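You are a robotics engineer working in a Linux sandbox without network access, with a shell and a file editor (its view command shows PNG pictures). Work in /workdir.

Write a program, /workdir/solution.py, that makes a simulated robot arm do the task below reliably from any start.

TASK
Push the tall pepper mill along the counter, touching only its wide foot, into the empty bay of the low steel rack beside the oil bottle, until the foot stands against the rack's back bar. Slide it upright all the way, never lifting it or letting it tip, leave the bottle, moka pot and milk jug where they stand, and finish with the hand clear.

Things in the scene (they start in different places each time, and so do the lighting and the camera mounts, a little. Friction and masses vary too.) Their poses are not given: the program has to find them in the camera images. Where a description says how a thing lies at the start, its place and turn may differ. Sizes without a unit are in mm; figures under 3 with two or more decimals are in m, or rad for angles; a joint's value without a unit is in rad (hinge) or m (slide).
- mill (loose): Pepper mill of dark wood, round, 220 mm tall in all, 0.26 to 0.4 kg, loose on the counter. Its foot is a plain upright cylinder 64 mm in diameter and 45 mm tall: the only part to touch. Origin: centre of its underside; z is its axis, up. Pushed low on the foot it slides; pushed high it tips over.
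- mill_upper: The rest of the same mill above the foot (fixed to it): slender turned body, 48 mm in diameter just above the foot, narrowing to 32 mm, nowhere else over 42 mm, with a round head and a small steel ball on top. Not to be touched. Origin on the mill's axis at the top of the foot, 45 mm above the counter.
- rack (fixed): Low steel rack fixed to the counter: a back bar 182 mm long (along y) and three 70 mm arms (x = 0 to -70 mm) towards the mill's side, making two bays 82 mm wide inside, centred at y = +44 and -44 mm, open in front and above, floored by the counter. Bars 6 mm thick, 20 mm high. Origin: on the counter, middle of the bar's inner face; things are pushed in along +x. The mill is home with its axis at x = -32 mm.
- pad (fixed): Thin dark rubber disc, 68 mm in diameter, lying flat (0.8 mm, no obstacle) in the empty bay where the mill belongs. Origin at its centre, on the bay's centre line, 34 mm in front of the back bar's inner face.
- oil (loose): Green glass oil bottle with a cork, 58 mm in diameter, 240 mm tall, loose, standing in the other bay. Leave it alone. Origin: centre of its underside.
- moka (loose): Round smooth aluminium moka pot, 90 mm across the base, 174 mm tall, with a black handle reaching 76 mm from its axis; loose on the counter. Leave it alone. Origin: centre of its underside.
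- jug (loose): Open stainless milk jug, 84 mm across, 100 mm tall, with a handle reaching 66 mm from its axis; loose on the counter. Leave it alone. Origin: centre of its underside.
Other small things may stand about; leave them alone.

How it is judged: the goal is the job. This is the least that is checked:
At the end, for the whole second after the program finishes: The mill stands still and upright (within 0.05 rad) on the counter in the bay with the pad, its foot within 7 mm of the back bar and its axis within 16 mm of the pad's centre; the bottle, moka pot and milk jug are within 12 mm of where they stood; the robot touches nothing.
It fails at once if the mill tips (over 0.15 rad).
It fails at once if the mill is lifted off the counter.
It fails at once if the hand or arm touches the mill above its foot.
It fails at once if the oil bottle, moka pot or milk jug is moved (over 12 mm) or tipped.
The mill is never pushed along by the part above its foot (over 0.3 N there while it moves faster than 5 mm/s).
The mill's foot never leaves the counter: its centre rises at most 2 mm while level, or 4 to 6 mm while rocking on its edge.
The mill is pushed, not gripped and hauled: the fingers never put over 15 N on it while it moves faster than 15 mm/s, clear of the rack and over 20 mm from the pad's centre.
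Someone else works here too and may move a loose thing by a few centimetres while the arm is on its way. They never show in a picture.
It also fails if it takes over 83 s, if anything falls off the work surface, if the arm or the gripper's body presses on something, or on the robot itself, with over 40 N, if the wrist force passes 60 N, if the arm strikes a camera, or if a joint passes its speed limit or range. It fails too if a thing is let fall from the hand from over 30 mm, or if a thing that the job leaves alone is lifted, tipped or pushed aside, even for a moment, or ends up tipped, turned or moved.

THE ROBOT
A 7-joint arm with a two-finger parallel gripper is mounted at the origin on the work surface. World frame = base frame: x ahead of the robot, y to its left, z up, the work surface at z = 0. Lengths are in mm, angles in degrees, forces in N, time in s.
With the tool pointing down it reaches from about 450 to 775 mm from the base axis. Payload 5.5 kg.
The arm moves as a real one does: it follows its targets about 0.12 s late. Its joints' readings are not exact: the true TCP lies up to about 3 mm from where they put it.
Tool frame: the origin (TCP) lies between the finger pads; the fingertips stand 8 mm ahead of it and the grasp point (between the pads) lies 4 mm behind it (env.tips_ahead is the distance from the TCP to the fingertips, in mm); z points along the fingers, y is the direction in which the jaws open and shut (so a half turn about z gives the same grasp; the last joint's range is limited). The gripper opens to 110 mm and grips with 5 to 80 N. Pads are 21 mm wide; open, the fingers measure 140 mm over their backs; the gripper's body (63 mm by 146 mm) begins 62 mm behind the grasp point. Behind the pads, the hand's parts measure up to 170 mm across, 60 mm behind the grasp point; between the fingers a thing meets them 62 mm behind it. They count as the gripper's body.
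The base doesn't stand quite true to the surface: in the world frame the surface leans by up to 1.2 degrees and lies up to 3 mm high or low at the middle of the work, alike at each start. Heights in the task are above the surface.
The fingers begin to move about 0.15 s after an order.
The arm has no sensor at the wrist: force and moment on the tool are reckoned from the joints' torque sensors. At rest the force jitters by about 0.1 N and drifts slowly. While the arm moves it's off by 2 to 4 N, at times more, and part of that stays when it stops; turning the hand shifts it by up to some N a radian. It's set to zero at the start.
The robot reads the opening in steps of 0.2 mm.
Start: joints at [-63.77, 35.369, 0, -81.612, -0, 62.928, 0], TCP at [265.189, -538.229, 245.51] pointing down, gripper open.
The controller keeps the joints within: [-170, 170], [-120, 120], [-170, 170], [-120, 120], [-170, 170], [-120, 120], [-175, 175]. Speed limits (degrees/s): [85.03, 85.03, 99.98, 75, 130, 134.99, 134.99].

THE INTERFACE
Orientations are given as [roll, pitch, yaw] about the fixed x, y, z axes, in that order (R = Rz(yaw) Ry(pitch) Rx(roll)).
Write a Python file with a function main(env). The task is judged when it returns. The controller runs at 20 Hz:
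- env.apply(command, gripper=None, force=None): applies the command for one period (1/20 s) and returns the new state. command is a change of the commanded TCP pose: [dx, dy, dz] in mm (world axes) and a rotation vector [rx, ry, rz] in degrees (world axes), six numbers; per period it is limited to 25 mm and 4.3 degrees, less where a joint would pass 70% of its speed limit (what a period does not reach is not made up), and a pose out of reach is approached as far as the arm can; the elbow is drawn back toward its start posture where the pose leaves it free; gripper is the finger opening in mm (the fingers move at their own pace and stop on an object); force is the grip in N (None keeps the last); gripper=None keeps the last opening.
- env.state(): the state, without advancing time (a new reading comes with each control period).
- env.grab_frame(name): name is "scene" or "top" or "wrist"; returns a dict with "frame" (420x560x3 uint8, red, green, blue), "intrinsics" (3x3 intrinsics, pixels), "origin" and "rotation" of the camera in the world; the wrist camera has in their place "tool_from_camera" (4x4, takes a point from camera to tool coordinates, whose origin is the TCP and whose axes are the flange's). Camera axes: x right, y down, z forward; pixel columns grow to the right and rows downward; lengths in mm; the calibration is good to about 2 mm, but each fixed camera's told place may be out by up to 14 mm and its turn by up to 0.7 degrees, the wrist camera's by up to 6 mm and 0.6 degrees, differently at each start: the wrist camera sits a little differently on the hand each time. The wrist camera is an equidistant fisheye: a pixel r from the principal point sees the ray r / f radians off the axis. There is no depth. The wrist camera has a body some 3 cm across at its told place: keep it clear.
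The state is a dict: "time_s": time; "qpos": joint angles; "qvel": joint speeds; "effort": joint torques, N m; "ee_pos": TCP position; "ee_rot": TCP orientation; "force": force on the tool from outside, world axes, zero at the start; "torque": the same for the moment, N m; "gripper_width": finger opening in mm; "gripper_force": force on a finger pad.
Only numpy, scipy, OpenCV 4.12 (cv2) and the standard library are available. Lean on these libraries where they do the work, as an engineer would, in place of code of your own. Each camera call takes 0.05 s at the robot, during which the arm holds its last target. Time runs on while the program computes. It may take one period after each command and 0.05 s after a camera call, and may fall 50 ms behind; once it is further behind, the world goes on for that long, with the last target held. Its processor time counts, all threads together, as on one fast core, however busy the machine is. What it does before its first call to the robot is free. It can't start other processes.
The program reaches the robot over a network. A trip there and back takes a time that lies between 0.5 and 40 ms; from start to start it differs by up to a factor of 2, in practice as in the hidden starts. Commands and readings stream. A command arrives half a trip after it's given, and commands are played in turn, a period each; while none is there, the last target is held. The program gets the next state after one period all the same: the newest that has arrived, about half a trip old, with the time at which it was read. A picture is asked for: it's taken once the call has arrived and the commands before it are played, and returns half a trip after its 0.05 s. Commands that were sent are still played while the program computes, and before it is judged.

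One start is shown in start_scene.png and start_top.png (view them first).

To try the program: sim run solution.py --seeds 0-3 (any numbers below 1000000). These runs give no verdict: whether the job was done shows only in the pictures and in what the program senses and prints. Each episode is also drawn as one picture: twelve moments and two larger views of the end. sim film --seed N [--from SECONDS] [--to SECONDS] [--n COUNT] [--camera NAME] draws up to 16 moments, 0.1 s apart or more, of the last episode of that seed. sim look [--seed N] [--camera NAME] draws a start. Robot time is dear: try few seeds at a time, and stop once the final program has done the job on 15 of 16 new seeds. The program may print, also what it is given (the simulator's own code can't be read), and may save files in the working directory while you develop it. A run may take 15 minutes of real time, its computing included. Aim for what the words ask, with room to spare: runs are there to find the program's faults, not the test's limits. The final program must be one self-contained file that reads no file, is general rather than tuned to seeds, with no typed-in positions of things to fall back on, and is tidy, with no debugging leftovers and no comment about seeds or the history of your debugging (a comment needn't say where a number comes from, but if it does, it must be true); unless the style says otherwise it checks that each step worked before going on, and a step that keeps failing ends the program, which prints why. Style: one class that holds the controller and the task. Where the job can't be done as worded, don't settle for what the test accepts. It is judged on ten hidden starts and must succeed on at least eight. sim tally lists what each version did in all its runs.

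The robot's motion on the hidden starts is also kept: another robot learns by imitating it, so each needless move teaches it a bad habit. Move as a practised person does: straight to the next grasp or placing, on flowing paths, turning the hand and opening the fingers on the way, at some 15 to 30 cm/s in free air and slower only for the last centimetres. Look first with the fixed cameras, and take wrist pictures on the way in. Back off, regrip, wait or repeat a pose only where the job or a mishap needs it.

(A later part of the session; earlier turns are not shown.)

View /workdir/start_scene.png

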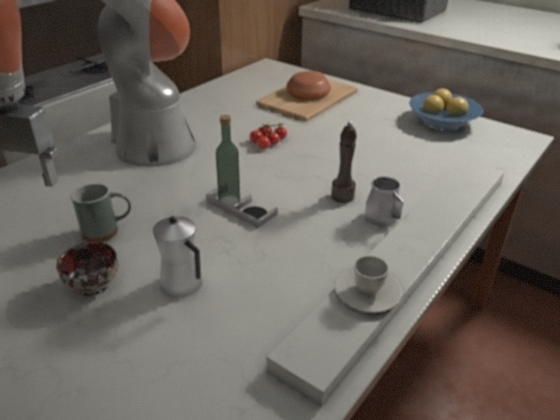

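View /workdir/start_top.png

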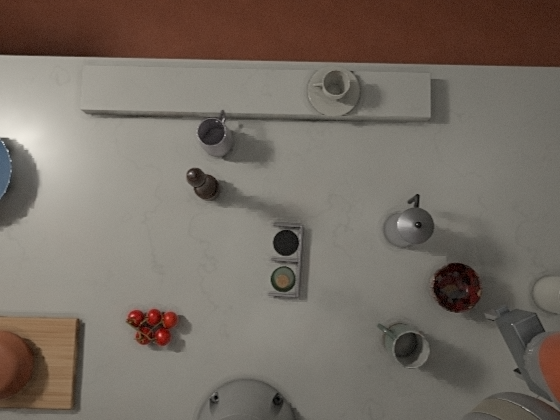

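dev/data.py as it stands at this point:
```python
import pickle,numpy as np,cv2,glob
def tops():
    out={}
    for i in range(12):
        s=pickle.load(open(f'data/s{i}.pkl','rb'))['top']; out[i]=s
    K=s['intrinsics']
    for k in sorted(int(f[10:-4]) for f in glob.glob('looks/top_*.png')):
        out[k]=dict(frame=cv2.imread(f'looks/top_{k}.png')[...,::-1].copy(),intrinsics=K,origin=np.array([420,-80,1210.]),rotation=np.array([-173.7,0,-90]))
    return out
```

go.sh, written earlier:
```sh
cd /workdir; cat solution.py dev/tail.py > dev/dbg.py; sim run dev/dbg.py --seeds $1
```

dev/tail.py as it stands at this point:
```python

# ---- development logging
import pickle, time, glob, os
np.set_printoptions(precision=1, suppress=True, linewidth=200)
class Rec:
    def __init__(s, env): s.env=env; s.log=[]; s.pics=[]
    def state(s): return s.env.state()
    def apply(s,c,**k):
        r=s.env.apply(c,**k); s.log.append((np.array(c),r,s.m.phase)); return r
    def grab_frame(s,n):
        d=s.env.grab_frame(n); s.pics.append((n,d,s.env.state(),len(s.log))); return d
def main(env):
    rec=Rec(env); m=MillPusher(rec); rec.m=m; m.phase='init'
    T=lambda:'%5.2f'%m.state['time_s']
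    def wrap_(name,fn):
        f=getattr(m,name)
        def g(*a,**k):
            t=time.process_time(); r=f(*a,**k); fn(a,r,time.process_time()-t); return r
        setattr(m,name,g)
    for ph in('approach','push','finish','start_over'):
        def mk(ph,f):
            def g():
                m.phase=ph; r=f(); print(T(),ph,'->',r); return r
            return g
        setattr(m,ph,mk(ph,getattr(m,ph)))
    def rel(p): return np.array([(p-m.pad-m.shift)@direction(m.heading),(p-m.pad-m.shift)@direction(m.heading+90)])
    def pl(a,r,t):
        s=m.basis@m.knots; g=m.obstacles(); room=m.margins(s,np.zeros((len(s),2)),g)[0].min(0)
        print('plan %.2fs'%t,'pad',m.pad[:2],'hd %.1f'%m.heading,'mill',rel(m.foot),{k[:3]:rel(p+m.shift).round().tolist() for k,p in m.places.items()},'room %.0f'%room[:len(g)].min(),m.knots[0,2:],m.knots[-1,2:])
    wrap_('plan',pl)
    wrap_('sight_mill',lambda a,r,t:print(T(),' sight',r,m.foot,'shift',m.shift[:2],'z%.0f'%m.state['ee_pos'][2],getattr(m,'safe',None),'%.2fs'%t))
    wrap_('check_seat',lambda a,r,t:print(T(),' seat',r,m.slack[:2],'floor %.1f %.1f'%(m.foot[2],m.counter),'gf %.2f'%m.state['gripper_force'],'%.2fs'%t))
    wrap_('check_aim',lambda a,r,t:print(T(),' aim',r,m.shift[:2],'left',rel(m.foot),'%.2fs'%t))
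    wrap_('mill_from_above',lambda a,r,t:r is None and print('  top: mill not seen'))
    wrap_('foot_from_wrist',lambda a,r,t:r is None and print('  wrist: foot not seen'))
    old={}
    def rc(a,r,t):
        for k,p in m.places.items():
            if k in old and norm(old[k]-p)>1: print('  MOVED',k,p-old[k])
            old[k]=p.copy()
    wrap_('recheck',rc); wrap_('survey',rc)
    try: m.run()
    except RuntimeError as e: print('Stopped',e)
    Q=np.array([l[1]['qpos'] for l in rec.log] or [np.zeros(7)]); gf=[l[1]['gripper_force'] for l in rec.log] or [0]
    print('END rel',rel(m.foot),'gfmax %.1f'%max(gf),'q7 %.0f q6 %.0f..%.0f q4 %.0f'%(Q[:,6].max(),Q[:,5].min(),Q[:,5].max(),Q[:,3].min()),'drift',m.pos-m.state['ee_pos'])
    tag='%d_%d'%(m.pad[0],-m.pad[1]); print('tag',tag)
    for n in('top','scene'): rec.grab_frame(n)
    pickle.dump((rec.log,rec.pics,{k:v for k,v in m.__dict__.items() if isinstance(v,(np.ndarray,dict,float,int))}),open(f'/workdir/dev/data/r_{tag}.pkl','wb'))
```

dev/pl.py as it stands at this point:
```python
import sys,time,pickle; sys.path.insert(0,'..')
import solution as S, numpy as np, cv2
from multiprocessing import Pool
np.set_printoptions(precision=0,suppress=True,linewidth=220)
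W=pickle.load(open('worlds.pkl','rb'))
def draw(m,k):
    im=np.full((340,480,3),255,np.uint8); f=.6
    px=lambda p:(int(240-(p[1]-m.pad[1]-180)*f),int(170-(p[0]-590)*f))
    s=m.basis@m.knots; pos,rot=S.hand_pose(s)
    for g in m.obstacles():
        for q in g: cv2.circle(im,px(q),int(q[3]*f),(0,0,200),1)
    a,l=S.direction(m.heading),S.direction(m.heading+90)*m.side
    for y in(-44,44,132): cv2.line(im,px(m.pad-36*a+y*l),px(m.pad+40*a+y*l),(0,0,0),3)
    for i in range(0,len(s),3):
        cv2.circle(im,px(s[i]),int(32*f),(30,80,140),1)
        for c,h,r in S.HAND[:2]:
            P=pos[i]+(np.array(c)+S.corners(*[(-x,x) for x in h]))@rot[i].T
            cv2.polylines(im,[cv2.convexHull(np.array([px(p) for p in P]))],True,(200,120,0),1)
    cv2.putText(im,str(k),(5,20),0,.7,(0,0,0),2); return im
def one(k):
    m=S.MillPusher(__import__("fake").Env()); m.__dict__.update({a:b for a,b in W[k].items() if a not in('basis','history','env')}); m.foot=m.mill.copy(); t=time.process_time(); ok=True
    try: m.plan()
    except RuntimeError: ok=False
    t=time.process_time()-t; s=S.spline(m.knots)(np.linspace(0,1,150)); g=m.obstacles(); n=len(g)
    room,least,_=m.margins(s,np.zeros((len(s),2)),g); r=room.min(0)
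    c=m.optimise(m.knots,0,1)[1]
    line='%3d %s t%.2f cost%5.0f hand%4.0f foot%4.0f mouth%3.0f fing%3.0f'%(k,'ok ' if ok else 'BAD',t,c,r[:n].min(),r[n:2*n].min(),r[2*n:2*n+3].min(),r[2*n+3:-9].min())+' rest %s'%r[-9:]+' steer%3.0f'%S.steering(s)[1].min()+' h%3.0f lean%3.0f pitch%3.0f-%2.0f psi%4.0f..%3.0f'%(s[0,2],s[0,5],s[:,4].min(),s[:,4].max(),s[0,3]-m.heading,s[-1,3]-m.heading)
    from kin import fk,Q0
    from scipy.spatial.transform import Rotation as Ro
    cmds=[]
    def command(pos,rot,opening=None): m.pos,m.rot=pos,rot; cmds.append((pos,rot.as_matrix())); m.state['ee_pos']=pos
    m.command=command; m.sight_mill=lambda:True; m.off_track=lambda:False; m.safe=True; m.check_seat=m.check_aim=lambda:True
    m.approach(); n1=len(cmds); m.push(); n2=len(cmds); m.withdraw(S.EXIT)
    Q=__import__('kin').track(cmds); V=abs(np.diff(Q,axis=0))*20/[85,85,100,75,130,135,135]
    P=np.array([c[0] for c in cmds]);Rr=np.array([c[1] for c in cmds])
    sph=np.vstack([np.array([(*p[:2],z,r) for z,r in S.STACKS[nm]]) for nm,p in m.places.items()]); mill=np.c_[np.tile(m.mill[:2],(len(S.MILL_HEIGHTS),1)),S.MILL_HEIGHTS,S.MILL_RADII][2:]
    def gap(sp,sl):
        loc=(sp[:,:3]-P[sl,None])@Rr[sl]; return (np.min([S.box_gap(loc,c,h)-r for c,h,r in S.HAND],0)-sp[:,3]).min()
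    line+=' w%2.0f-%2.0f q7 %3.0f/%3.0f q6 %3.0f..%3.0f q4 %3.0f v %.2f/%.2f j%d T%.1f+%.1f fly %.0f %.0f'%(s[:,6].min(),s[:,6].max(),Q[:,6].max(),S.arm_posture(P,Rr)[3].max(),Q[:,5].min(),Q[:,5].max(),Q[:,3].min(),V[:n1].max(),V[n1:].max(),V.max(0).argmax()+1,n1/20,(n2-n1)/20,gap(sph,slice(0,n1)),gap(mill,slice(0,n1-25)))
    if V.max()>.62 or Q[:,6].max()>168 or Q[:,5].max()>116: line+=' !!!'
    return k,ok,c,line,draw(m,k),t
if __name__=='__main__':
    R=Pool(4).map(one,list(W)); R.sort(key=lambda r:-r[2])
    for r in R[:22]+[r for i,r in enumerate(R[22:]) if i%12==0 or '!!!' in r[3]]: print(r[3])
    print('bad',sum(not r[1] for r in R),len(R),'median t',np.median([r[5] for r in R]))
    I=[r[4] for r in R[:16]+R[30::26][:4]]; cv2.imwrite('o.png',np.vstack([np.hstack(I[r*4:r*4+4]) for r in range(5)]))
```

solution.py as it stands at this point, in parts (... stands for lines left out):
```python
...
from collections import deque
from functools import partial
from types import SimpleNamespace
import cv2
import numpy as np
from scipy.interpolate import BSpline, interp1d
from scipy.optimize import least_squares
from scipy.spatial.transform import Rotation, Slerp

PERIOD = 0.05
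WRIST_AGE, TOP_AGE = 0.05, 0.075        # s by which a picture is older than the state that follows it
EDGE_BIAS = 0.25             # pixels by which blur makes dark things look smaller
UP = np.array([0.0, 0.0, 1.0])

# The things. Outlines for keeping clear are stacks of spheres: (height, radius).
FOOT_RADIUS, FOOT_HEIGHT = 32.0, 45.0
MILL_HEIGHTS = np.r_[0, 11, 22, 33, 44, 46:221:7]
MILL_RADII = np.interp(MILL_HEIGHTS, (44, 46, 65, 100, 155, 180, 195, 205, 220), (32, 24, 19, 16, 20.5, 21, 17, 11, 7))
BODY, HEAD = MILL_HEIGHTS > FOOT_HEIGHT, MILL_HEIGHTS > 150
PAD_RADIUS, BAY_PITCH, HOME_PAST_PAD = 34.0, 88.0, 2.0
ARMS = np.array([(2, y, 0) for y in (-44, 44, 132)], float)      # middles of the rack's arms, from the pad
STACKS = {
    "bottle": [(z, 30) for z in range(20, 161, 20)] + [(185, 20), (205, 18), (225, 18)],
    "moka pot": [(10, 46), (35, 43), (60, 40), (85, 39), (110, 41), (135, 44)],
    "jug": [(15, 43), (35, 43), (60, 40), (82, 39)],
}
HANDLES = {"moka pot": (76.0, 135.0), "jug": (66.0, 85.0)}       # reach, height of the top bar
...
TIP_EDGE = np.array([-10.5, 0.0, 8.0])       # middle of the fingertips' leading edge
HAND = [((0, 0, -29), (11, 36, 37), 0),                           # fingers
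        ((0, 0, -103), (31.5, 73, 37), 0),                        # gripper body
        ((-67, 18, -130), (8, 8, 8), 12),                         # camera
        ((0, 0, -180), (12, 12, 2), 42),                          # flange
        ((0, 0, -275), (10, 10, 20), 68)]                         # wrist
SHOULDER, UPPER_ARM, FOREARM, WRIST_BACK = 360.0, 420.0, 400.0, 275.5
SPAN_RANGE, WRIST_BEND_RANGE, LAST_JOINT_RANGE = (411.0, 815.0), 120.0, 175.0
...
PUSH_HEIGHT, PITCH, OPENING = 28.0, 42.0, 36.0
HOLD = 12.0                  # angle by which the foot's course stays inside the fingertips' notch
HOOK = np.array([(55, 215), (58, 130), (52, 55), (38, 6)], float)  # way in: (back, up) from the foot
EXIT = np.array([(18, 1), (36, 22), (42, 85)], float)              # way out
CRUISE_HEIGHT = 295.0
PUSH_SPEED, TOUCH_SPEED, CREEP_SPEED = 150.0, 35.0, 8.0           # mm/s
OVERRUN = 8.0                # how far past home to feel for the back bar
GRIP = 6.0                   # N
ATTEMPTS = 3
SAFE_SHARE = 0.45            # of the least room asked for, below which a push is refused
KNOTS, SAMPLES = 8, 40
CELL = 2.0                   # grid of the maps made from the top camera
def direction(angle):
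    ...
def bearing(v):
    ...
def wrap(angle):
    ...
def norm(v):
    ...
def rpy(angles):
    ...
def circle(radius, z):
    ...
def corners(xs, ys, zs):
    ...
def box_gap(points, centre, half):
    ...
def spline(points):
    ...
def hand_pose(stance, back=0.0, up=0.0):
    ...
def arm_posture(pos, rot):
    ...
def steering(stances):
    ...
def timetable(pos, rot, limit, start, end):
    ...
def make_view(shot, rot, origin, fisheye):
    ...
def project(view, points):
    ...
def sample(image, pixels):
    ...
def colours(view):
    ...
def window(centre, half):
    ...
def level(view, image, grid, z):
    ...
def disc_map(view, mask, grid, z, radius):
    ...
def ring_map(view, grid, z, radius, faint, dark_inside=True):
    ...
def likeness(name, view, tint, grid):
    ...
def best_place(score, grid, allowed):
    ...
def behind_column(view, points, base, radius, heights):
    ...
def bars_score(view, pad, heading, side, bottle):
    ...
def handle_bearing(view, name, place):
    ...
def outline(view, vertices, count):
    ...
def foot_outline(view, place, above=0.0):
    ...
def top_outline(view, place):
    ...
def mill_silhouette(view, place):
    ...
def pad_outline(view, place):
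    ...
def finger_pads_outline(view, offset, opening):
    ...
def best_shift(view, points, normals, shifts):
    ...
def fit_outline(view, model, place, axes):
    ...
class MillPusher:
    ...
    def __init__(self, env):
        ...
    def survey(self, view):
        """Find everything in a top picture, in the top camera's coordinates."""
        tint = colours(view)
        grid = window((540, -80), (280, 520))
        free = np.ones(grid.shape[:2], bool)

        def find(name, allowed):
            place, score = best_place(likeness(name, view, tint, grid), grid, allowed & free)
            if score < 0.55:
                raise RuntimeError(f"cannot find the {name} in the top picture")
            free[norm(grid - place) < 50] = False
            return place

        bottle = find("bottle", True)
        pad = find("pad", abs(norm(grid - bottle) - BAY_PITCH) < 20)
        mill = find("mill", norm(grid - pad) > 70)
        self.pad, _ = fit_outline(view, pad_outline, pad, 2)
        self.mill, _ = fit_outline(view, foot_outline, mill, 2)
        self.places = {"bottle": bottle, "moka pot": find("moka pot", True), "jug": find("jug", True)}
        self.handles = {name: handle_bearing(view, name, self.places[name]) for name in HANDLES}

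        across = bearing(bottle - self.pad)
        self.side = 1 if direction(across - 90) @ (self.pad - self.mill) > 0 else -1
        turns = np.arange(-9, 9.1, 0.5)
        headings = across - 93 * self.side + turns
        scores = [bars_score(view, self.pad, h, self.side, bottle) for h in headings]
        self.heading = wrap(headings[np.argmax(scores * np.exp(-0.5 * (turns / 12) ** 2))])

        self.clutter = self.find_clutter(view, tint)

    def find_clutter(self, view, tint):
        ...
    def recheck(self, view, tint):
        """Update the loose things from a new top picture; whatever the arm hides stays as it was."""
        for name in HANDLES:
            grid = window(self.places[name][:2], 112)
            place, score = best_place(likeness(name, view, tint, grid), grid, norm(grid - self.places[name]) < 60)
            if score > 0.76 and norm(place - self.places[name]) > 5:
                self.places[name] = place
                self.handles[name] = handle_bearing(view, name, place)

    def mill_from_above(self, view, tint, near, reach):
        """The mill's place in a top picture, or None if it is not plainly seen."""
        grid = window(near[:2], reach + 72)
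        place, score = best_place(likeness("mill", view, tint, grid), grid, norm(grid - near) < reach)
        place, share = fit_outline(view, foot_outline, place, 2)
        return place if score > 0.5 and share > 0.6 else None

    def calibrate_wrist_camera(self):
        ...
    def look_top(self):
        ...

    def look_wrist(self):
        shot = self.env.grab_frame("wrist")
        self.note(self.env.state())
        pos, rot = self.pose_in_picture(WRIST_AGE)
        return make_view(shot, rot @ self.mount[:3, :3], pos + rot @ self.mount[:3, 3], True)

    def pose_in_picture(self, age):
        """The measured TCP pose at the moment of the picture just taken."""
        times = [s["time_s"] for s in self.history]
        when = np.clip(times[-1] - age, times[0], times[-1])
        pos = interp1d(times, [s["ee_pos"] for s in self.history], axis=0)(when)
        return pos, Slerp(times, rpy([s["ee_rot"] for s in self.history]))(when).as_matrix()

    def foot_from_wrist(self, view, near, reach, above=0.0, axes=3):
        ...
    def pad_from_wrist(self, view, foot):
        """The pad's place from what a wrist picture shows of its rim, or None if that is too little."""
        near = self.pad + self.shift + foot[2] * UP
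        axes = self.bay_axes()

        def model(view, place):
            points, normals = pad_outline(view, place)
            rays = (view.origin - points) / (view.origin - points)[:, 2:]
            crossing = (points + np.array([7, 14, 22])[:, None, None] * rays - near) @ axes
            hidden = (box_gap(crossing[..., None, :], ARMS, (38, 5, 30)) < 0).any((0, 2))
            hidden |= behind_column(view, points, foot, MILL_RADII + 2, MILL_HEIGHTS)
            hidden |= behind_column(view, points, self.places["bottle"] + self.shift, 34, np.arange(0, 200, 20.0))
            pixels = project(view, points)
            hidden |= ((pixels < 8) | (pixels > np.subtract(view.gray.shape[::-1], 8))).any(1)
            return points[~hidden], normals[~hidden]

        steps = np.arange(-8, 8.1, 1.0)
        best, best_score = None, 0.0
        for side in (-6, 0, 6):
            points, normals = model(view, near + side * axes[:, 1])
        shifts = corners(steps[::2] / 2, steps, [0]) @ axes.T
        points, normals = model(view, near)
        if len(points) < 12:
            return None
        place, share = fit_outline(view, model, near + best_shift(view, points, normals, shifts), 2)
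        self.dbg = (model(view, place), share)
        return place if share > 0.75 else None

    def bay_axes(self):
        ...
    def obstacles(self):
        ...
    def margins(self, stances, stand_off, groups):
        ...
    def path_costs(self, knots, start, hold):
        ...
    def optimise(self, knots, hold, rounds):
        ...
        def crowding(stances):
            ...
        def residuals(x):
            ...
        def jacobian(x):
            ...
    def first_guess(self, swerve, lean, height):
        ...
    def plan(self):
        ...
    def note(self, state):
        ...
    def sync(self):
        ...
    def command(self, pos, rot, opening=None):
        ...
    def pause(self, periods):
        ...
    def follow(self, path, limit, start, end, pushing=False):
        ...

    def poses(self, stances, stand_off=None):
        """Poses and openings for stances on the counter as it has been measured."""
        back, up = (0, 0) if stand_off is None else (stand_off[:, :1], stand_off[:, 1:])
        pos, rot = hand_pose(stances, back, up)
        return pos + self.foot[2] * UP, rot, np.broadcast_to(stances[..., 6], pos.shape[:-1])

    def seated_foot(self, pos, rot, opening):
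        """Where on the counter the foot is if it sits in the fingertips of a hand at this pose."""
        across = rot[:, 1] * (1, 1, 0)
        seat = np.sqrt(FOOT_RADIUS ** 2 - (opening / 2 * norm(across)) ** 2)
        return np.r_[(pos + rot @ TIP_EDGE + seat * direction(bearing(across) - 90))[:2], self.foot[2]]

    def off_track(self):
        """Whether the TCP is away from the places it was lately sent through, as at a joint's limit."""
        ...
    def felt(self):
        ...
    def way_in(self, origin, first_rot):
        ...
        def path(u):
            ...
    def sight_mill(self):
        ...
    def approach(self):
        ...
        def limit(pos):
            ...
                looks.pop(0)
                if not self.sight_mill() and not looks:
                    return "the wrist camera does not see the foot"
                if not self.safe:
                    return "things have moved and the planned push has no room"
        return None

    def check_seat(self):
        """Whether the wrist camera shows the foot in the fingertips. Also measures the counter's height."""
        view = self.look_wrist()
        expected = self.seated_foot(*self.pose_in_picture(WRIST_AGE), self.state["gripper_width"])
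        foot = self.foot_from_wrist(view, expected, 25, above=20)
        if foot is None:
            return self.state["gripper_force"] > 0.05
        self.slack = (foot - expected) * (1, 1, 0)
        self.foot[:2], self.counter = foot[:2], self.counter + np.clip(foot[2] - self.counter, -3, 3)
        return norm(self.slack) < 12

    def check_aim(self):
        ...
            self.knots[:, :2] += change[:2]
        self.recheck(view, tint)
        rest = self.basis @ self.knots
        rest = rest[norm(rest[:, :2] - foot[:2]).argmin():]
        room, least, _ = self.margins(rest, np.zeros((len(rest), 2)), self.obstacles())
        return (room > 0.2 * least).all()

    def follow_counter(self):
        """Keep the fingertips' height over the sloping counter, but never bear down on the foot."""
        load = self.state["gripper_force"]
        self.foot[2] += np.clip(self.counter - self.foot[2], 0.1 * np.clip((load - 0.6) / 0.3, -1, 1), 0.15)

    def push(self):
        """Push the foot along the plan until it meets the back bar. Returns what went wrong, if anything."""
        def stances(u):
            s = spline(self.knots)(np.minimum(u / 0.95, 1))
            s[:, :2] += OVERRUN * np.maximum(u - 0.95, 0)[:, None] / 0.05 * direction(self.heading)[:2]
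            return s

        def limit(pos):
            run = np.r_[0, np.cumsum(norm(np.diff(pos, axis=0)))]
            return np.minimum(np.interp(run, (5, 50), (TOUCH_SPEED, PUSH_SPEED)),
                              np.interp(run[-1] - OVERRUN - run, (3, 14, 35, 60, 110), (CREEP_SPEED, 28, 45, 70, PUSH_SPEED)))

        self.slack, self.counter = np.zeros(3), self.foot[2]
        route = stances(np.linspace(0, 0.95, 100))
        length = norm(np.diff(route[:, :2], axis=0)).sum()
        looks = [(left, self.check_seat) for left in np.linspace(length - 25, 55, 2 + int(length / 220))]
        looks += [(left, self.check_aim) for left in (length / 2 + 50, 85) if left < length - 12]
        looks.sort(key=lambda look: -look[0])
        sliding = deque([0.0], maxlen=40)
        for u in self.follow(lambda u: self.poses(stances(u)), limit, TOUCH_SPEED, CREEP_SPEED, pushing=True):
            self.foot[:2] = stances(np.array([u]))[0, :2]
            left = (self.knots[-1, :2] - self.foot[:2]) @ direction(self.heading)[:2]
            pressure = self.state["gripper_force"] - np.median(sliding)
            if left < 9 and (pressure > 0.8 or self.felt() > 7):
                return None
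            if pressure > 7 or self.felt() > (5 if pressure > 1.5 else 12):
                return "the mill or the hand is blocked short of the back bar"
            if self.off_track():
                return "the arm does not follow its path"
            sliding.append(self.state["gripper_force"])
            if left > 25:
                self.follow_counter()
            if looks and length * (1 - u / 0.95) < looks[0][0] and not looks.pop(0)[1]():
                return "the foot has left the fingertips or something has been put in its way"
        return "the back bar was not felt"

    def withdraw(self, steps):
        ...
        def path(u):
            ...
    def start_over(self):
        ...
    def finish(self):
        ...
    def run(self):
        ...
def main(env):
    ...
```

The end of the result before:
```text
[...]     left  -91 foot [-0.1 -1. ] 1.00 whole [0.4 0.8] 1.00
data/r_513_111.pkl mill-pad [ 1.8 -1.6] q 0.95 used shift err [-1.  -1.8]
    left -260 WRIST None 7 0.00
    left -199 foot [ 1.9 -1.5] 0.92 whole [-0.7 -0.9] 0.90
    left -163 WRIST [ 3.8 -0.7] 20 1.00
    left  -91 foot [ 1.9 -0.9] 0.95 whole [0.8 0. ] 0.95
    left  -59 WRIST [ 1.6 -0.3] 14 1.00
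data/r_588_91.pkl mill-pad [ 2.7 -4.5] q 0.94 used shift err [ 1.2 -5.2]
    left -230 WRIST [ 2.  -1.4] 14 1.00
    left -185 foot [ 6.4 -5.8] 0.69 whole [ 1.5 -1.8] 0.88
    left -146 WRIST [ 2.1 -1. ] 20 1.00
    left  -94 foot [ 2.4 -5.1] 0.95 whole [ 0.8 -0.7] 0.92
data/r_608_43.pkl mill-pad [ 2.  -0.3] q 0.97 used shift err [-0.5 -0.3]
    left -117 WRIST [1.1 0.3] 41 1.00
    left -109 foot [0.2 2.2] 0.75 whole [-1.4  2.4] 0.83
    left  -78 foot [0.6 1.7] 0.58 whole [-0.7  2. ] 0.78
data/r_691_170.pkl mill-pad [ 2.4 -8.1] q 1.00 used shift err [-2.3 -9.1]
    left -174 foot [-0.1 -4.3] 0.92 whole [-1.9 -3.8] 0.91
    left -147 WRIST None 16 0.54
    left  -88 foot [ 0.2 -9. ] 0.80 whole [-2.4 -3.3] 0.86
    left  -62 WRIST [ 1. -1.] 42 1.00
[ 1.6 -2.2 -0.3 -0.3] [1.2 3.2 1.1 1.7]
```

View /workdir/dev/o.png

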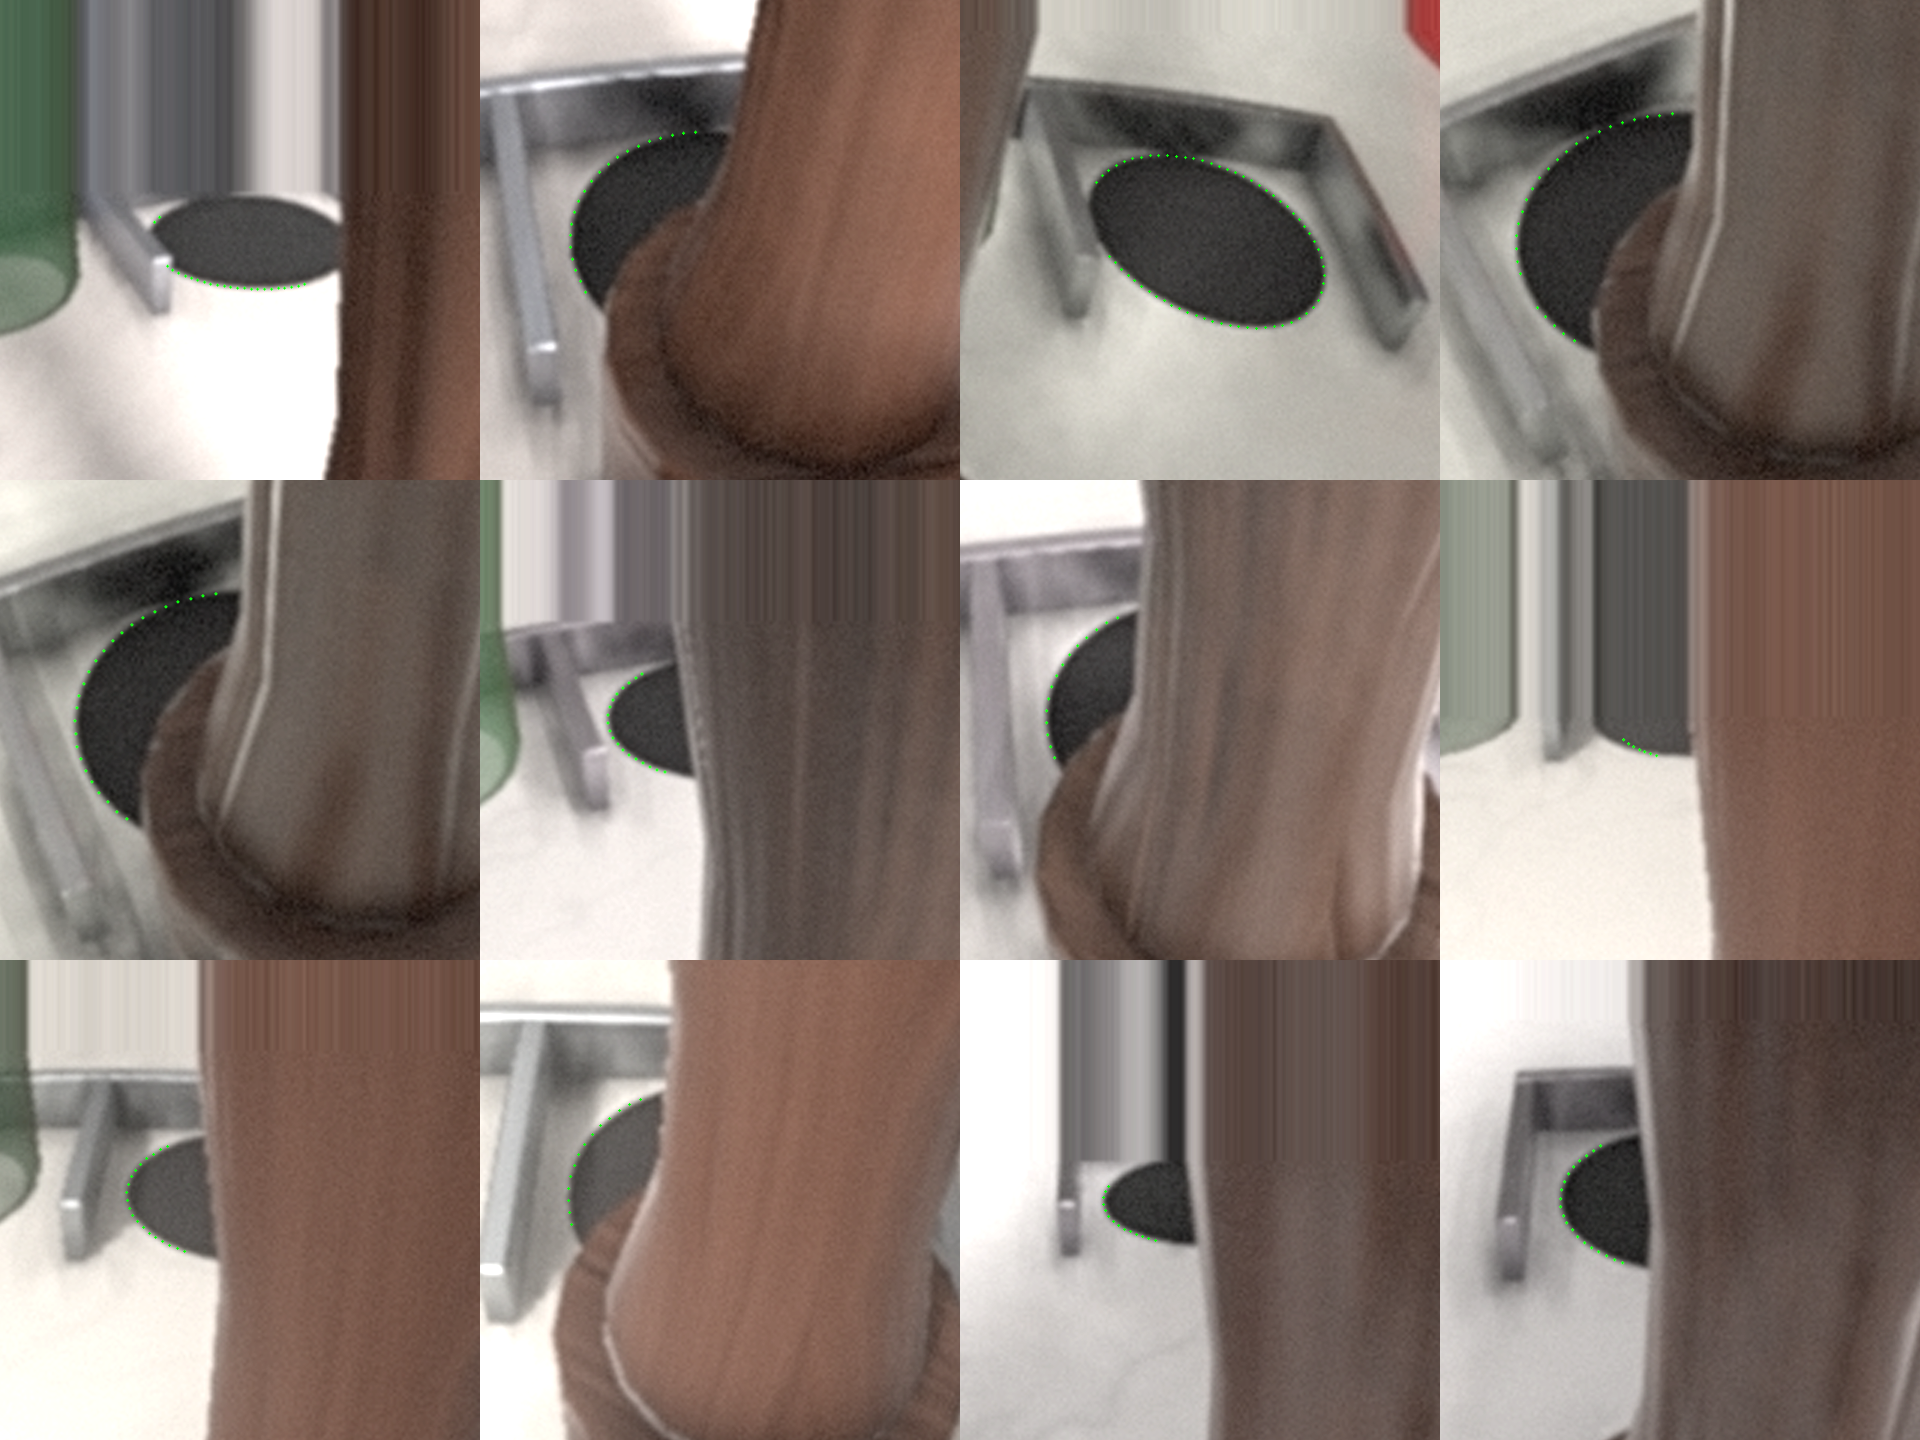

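```bash
cd /workdir; python3 - <<'E'
s=open('solution.py').read()
def rep(a,b):
    global s
    assert s.count(a)==1,a
    s=s.replace(a,b)
rep('''        best, best_score = None, 0.0
        for side in (-6, 0, 6):
            points, normals = model(view, near + side * axes[:, 1])
''','')
rep("        self.dbg = (model(view, place), share)\n        return place if share > 0.75 else None","        return place if share > 0.8 and norm(place - near) < 11 else None")
rep('''        place, share = fit_outline(view, foot_outline, place, 2)
        return place if score > 0.5 and share > 0.6 else None
''','''        place, share = self.refine_mill(view, place)
        return place if score > 0.5 and share > 0.55 else None

    @staticmethod
    def refine_mill(view, place):
        steps = np.arange(-12, 13, 2.0)
        return fit_outline(view, top_outline, place + best_shift(view, *top_outline(view, place), corners(steps, steps, [0])), 2)
''')
rep("fit_outline(view, foot_outline, mill, 2)","self.refine_mill(view, mill)")
rep("WRIST_AGE, TOP_AGE = 0.05, 0.075        # s","PICTURE_AGE = 0.055          # s")
s=s.replace("(WRIST_AGE)","()").replace("(TOP_AGE)","()"); rep("def pose_in_picture(self, age):","def pose_in_picture(self):"); rep("times[-1] - age","times[-1] - PICTURE_AGE")
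a=s.index("    def check_seat("); b=s.index("    def follow_counter")
s=s[:a]+'''    def correct_aim(self, change):
        """Move the bay, and the push with it, by a change found in a picture."""
        self.shift = self.shift + change * (1, 1, 0)
        self.knots[:, :2] += change[:2]

    def check_from_wrist(self):
        """Check that the foot sits in the fingertips, measure the counter's height and, near the bay, aim at the pad."""
        view = self.look_wrist()
        seat = self.seated_foot()
        foot = self.foot_from_wrist(view, seat, 25, above=20)
        if foot is not None:
            self.slack = (foot - seat) * (1, 1, 0)
            self.counter += np.clip(foot[2] - self.counter, -3, 3)
        if norm(self.slack) > 12 or foot is None and self.state["gripper_force"] < 0.05:
            return "the foot has left the fingertips"
        if norm(seat - self.pad - self.shift) > 150:
            return None
        pad = self.pad_from_wrist(view, np.r_[(seat + self.slack)[:2], self.counter])
        if pad is not None:
            axes = self.bay_axes()
            self.correct_aim(axes @ ((pad - self.pad - self.shift) @ axes * (0.4, 1, 0)))
            self.aimed = True
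        return None if self.aimed else self.check_from_above()

    def check_from_above(self):
        """Aim by how the top camera sees the mill lie to the bay, and check that the way is still free."""
        view = self.look_top()
        tint = colours(view)
        foot = (self.seated_foot() + self.slack) * (1, 1, 0)
        mill = self.mill_from_above(view, tint, foot - self.shift, 12)
        if mill is not None:
            self.correct_aim(0.7 * np.clip(foot - mill - self.shift, -6, 6))
        if self.recheck(view, tint):
            rest = self.basis @ self.knots
            rest = rest[norm(rest[:, :2] - foot[:2]).argmin():]
            room, least, _ = self.margins(rest, np.zeros((len(rest), 2)), self.obstacles())
            if (room < 0.3 * least).any():
                return "something has been put in the way"
        return None

'''+s[b:]
rep('''    def seated_foot(self, pos, rot, opening):
        """Where on the counter the foot is if it sits in the fingertips of a hand at this pose."""
''','''    def seated_foot(self):
        """Where the foot was in the picture just taken, if it sat in the fingertips."""
        pos, rot = self.pose_in_picture()
''')
rep("(opening / 2 * norm(across))",'(self.state["gripper_width"] / 2 * norm(across))')
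rep('''whatever the arm hides stays as it was."""
''','''whatever the arm hides stays as it was.

        Returns whether anything has been moved."""
        moved = False
''')
rep('''                self.handles[name] = handle_bearing(view, name, place)
''','''                self.handles[name] = handle_bearing(view, name, place)
                moved = True
        return moved
''')
a=s.index("        self.slack, self.counter ="); b=s.index("        sliding = deque")
s=s[:a]+'''        self.slack, self.counter, self.aimed = np.zeros(3), self.foot[2], False
        length = norm(np.diff(stances(np.linspace(0, 0.95, 100))[:, :2], axis=0)).sum()
        looks = [(length - 20, self.check_from_wrist)] if length > 40 else []
        looks += [(left, check) for left, check in ((length / 2 + 50, self.check_from_above),
                                                    (110, self.check_from_wrist), (62, self.check_from_wrist))
                  if left < length - 55]
'''+s[b:]
rep('''            if looks and length * (1 - u / 0.95) < looks[0][0] and not looks.pop(0)[1]():
                return "the foot has left the fingertips or something has been put in its way"
''','''            if looks and length * (1 - u / 0.95) < looks[0][0] and (trouble := looks.pop(0)[1]()):
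                return trouble
''')
rep("(3, 14, 35, 60, 110)","(3.5, 14, 35, 60, 110)")
open('solution.py','w').write(s)
s=open('dev/tail.py').read()
s=s.replace("'check_seat'","'check_from_wrist'").replace("'check_aim'","'check_from_above'").replace("'gf %.2f'%m.state['gripper_force']","'gf %.2f'%m.state['gripper_force'],m.shift[:2],m.aimed,rel(m.foot)")
s=s.replace("    old={}","    wrap_('pad_from_wrist',lambda a,r,t:r is None and print('  wrist: pad not seen'))\n    old={}")
open('dev/tail.py','w').write(s)
s=open('dev/pl.py').read()
s=s.replace("m.check_seat=m.check_aim=lambda:True","m.check_from_wrist=m.check_from_above=lambda:None").replace("S.MILL_RADII][2:]","S.MILL_RADII][7:]")
open('dev/pl.py','w').write(s)
E
cd dev; cat > t7.py <<'E'
import sys,pickle; sys.path.insert(0,'..')
from data import *
import solution as S, fake
T=tops(); W=pickle.load(open('worlds.pkl','rb')); R=[]
for k,s in T.items():
    v=S.make_view(s,S.rpy(s['rotation']).as_matrix(),s['origin'],False); t=S.colours(v); g=S.window(W[k]['mill'][:2],142)
    p,sc=S.best_place(S.likeness('mill',v,t,g),g,S.norm(g-W[k]['mill'])<70); q,sh=S.MillPusher.refine_mill(v,p); R.append((k,sc,sh,S.norm(q-p),S.norm(q-W[k]['mill'])))
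R=np.array(R); np.set_printoptions(precision=2,suppress=True); print(R[np.argsort(R[:,2])[:6]],R.min(0),R.max(0),R.mean(0))
# replans from inside / at the mouth of the bay
for d in((-15,2),(-40,3),(-65,14),(-70,-14)):
    bad=[]
    for k in list(W)[::3]:
        m=S.MillPusher(fake.Env()); m.__dict__.update({a:b for a,b in W[k].items() if a not in('basis','history','env')})
        m.mill=m.pad+d[0]*S.direction(m.heading)+d[1]*S.direction(m.heading+90); m.foot=m.mill.copy()
        try: m.plan()
        except RuntimeError: bad.append(k)
    print(d,bad)
E
OMP_NUM_THREADS=1 python3 t7.py; cd ..; sh dev/go.sh 2,10,23,55
```

```text
[[ 61.     0.82   0.37   3.02  10.47]
 [ 31.     0.83   0.62   8.9    5.33]
 [ 59.     0.62   0.62   2.69   4.68]
 [ 91.     0.92   0.62   3.15   4.21]
 [124.     0.86   0.69   1.17   4.9 ]
 [132.     0.88   0.71   8.64   4.13]] [0.   0.62 0.37 0.12 0.27] [139.     1.04   1.    11.1   11.95] [72.77  0.89  0.95  3.    3.34]
(-15, 2) [23, 101, 116]
(-40, 3) [23, 101, 125]
(-65, 14) [23, 74, 101, 125, 131]
(-70, -14) []
seed 2: ran (12.42 s, 0.6 s of it while the program computed)
  peaks (forces smoothed over 0.04 s; joint_speed as a share of its limit): {'wrist_N': 6.94, 'joint_speed': 0.57}; upsets: ['mill was moved 19 mm at 4.0 s']
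  printed:
    plan 0.35s pad [ 621.3 -103.7] hd -99.2 mill [-148.8 -176.7] {'bot': [-5.0, -89.0], 'mok': [-163.0, 71.0], 'jug': [257.0, -34.0]} room 9 [ 31.9 -61.1  36.3  -5.   35.8] [ 31.9 -79.3  52.1  -5.5  22.3]
     3.80  sight True [459.4  72.3   0. ] shift [-11.2   0.4] z208 True 0.14s
     4.38  sight True [475.8  61.4   0. ] shift [-11.8  -1.2] z102 True 0.12s
     5.06  sight True [476.1  60.7  -3.1] shift [-11.6  -2. ] z39 True 0.06s
     5.56 approach -> None
     5.97  seat None [-0.5 -1.1] floor -3.1 -3.2 gf 0.29 [-11.6  -2. ] False [-134.7 -146.1] 0.04s
     6.38  aim None [-11.4  -2.2] left [-117.8 -116.4] 0.05s
      wrist: pad not seen
     6.84  aim None [-11.5  -2.5] left [-95.9 -67.3] 0.05s
     6.84  seat None [-0.1 -1.3] floor -3.2 -3.8 gf 0.11 [-11.5  -2.5] False [-95.9 -67.3] 0.08s
     7.30  seat None [-0.4 -0.8] floor -3.6 -3.8 gf 0.33 [-13.6  -2.5] True [-73.1 -20.5] 0.02s
     9.85 push -> None
    11.01 finish -> None
    The mill stands in its bay, against the back bar.
    END rel [1.2 1.1] gfmax 2.5 q7 160 q6 22..64 q4 -116 drift [-0.1  0.   0.3]
    tag 621_103
seed 10: ran (13.34 s, 0.78 s of it while the program computed)
  peaks (forces smoothed over 0.04 s; joint_speed as a share of its limit): {'wrist_N': 4.87, 'joint_speed': 0.53}
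  printed:
    plan 0.75s pad [ 691.9 -170.3] hd -98.1 mill [-253.8 -124.6] {'bot': [-3.0, -93.0], 'mok': [-232.0, -6.0], 'jug': [247.0, -106.0]} room 8 [ 30.7 -82.4  34.4 -17.2  35.2] [ 30.7 -96.9  29.1 -17.9  33.4]
     4.35  sight True [606.2 100.5   0. ] shift [1.8 1.5] z196 True 0.13s
     4.87  sight True [605.5 100.1   0. ] shift [1.2 1.2] z101 True 0.06s
     5.42  sight True [605.   99.3  -2.7] shift [0.6 0.4] z39 True 0.05s
     5.92 approach -> None
     6.48  seat None [ 0.3 -0.1] floor -2.7 -2.9 gf 0.18 [0.6 0.4] False [-229.7 -118.3] 0.04s
     7.14  aim None [1.6 0.7] left [-151.2  -93.9] 0.04s
     7.80  seat None [0.2 0.2] floor -2.9 -3.7 gf 0.18 [ 4.3 -0.3] True [-85.1 -37.1] 0.04s
     8.36  seat None [0.9 0.1] floor -3.7 -4.8 gf 0.17 [ 4.8 -1.2] True [-50.8  -6.5] 0.03s
    10.76 push -> None
    11.93 finish -> None
    The mill stands in its bay, against the back bar.
    END rel [3.6 1.1] gfmax 2.9 q7 150 q6 -3..64 q4 -103 drift [-0.1  0.   0.2]
    tag 691_170
seed 23: ran (13.18 s, 0.71 s of it while the program computed)
  peaks (forces smoothed over 0.04 s; joint_speed as a share of its limit): {'wrist_N': 6.65, 'joint_speed': 0.51}; upsets: ['mill was moved 27 mm at 3.9 s']
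  printed:
    plan 0.57s pad [622.3 -85.8] hd -99.0 mill [-282.1  -63.5] {'bot': [1.0, -93.0], 'mok': [-149.0, 61.0], 'jug': [300.0, -1.0]} room 7 [ 33.5 -92.3  42.  -13.2  35. ] [ 33.6 -75.6  51.4 -13.5  21. ]
     4.72  sight True [623.4 231.7   0. ] shift [-1.4 12.3] z207 True 0.16s
     5.27  sight True [622.1 231.1   0. ] shift [-2.8 11.7] z109 True 0.06s
     5.88  sight True [622.  229.   -2.1] shift [-2.9  9.7] z39 True 0.04s
     6.38 approach -> None
     6.85  seat None [ 0.1 -0.9] floor -2.1 -2.3 gf 0.20 [-2.9  9.7] False [-284.   -46.3] 0.02s
      top: mill not seen
     7.51  aim None [-2.9  9.7] left [-209.4  -49.2] 0.05s
     8.18  seat None [ 0. -1.] floor -2.3 -3.7 gf 0.25 [-2.9  9.7] False [-128.1  -39.4] 0.04s
     8.63  seat None [ 0.1 -0.9] floor -2.6 -4.2 gf 0.55 [ 0.1 10. ] True [-77.9 -21. ] 0.03s
    10.58 push -> None
    11.75 finish -> None
    The mill stands in its bay, against the back bar.
    END rel [0.2 3.9] gfmax 2.3 q7 146 q6 28..91 q4 -95 drift [-0.1  0.   0.3]
    tag 622_85
seed 55: ran (14.08 s, 0.9 s of it while the program computed)
  peaks (forces smoothed over 0.04 s; joint_speed as a share of its limit): {'wrist_N': 5.31, 'joint_speed': 0.51}; upsets: ['mill was moved 21 mm at 4.2 s']
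  printed:
    plan 0.82s pad [452.7 -46.3] hd -96.7 mill [-129.7  110.9] {'bot': [2.0, 82.0], 'mok': [356.0, 142.0], 'jug': [-231.0, 230.0]} room 7 [ 35.2 -90.8  38.7   2.   36.4] [ 35.1 -96.4  41.1   2.5  35.9]
     4.23  sight True [593.7  70.4   0. ] shift [  7.9 -18.7] z202 True 0.22s
     4.85  sight True [600.9  88.3   0. ] shift [15.2 -0.5] z100 True 0.15s
     5.47  sight True [600.8  86.5  -3.2] shift [15.  -2.3] z43 True 0.05s
     6.03 approach -> None
     6.54  seat None [ 0.2 -0.6] floor -3.2 -3.0 gf 0.29 [15.  -2.3] False [-129.5  109.2] 0.03s
     7.16  aim None [15.  -2.7] left [-101.6  103.9] 0.04s
      wrist: pad not seen
     8.13  aim None [15.5 -2. ] left [-81.5  86. ] 0.05s
     8.13  seat None [-0.3 -0.3] floor -3.0 -3.2 gf 0.22 [15.5 -2. ] False [-81.5  86. ] 0.09s
     8.65  seat None [-0.4 -0.1] floor -3.2 -3.5 gf 0.18 [14.7 -3.2] True [-73.5  31.1] 0.02s
    11.50 push -> None
    12.67 finish -> None
    The mill stands in its bay, against the back bar.
    END rel [ 2.2 -0. ] gfmax 2.7 q7 163 q6 49..94 q4 -99 drift [-0.1 -0.   0.3]
    tag 452_46
seed 2 drawn, picture: /workdir/pics/film_33_2.png
seed 10 drawn, picture: /workdir/pics/film_33_10.png
seed 23 drawn, picture: /workdir/pics/film_33_23.png
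seed 55 drawn, picture: /workdir/pics/film_33_55.png
4 run
```

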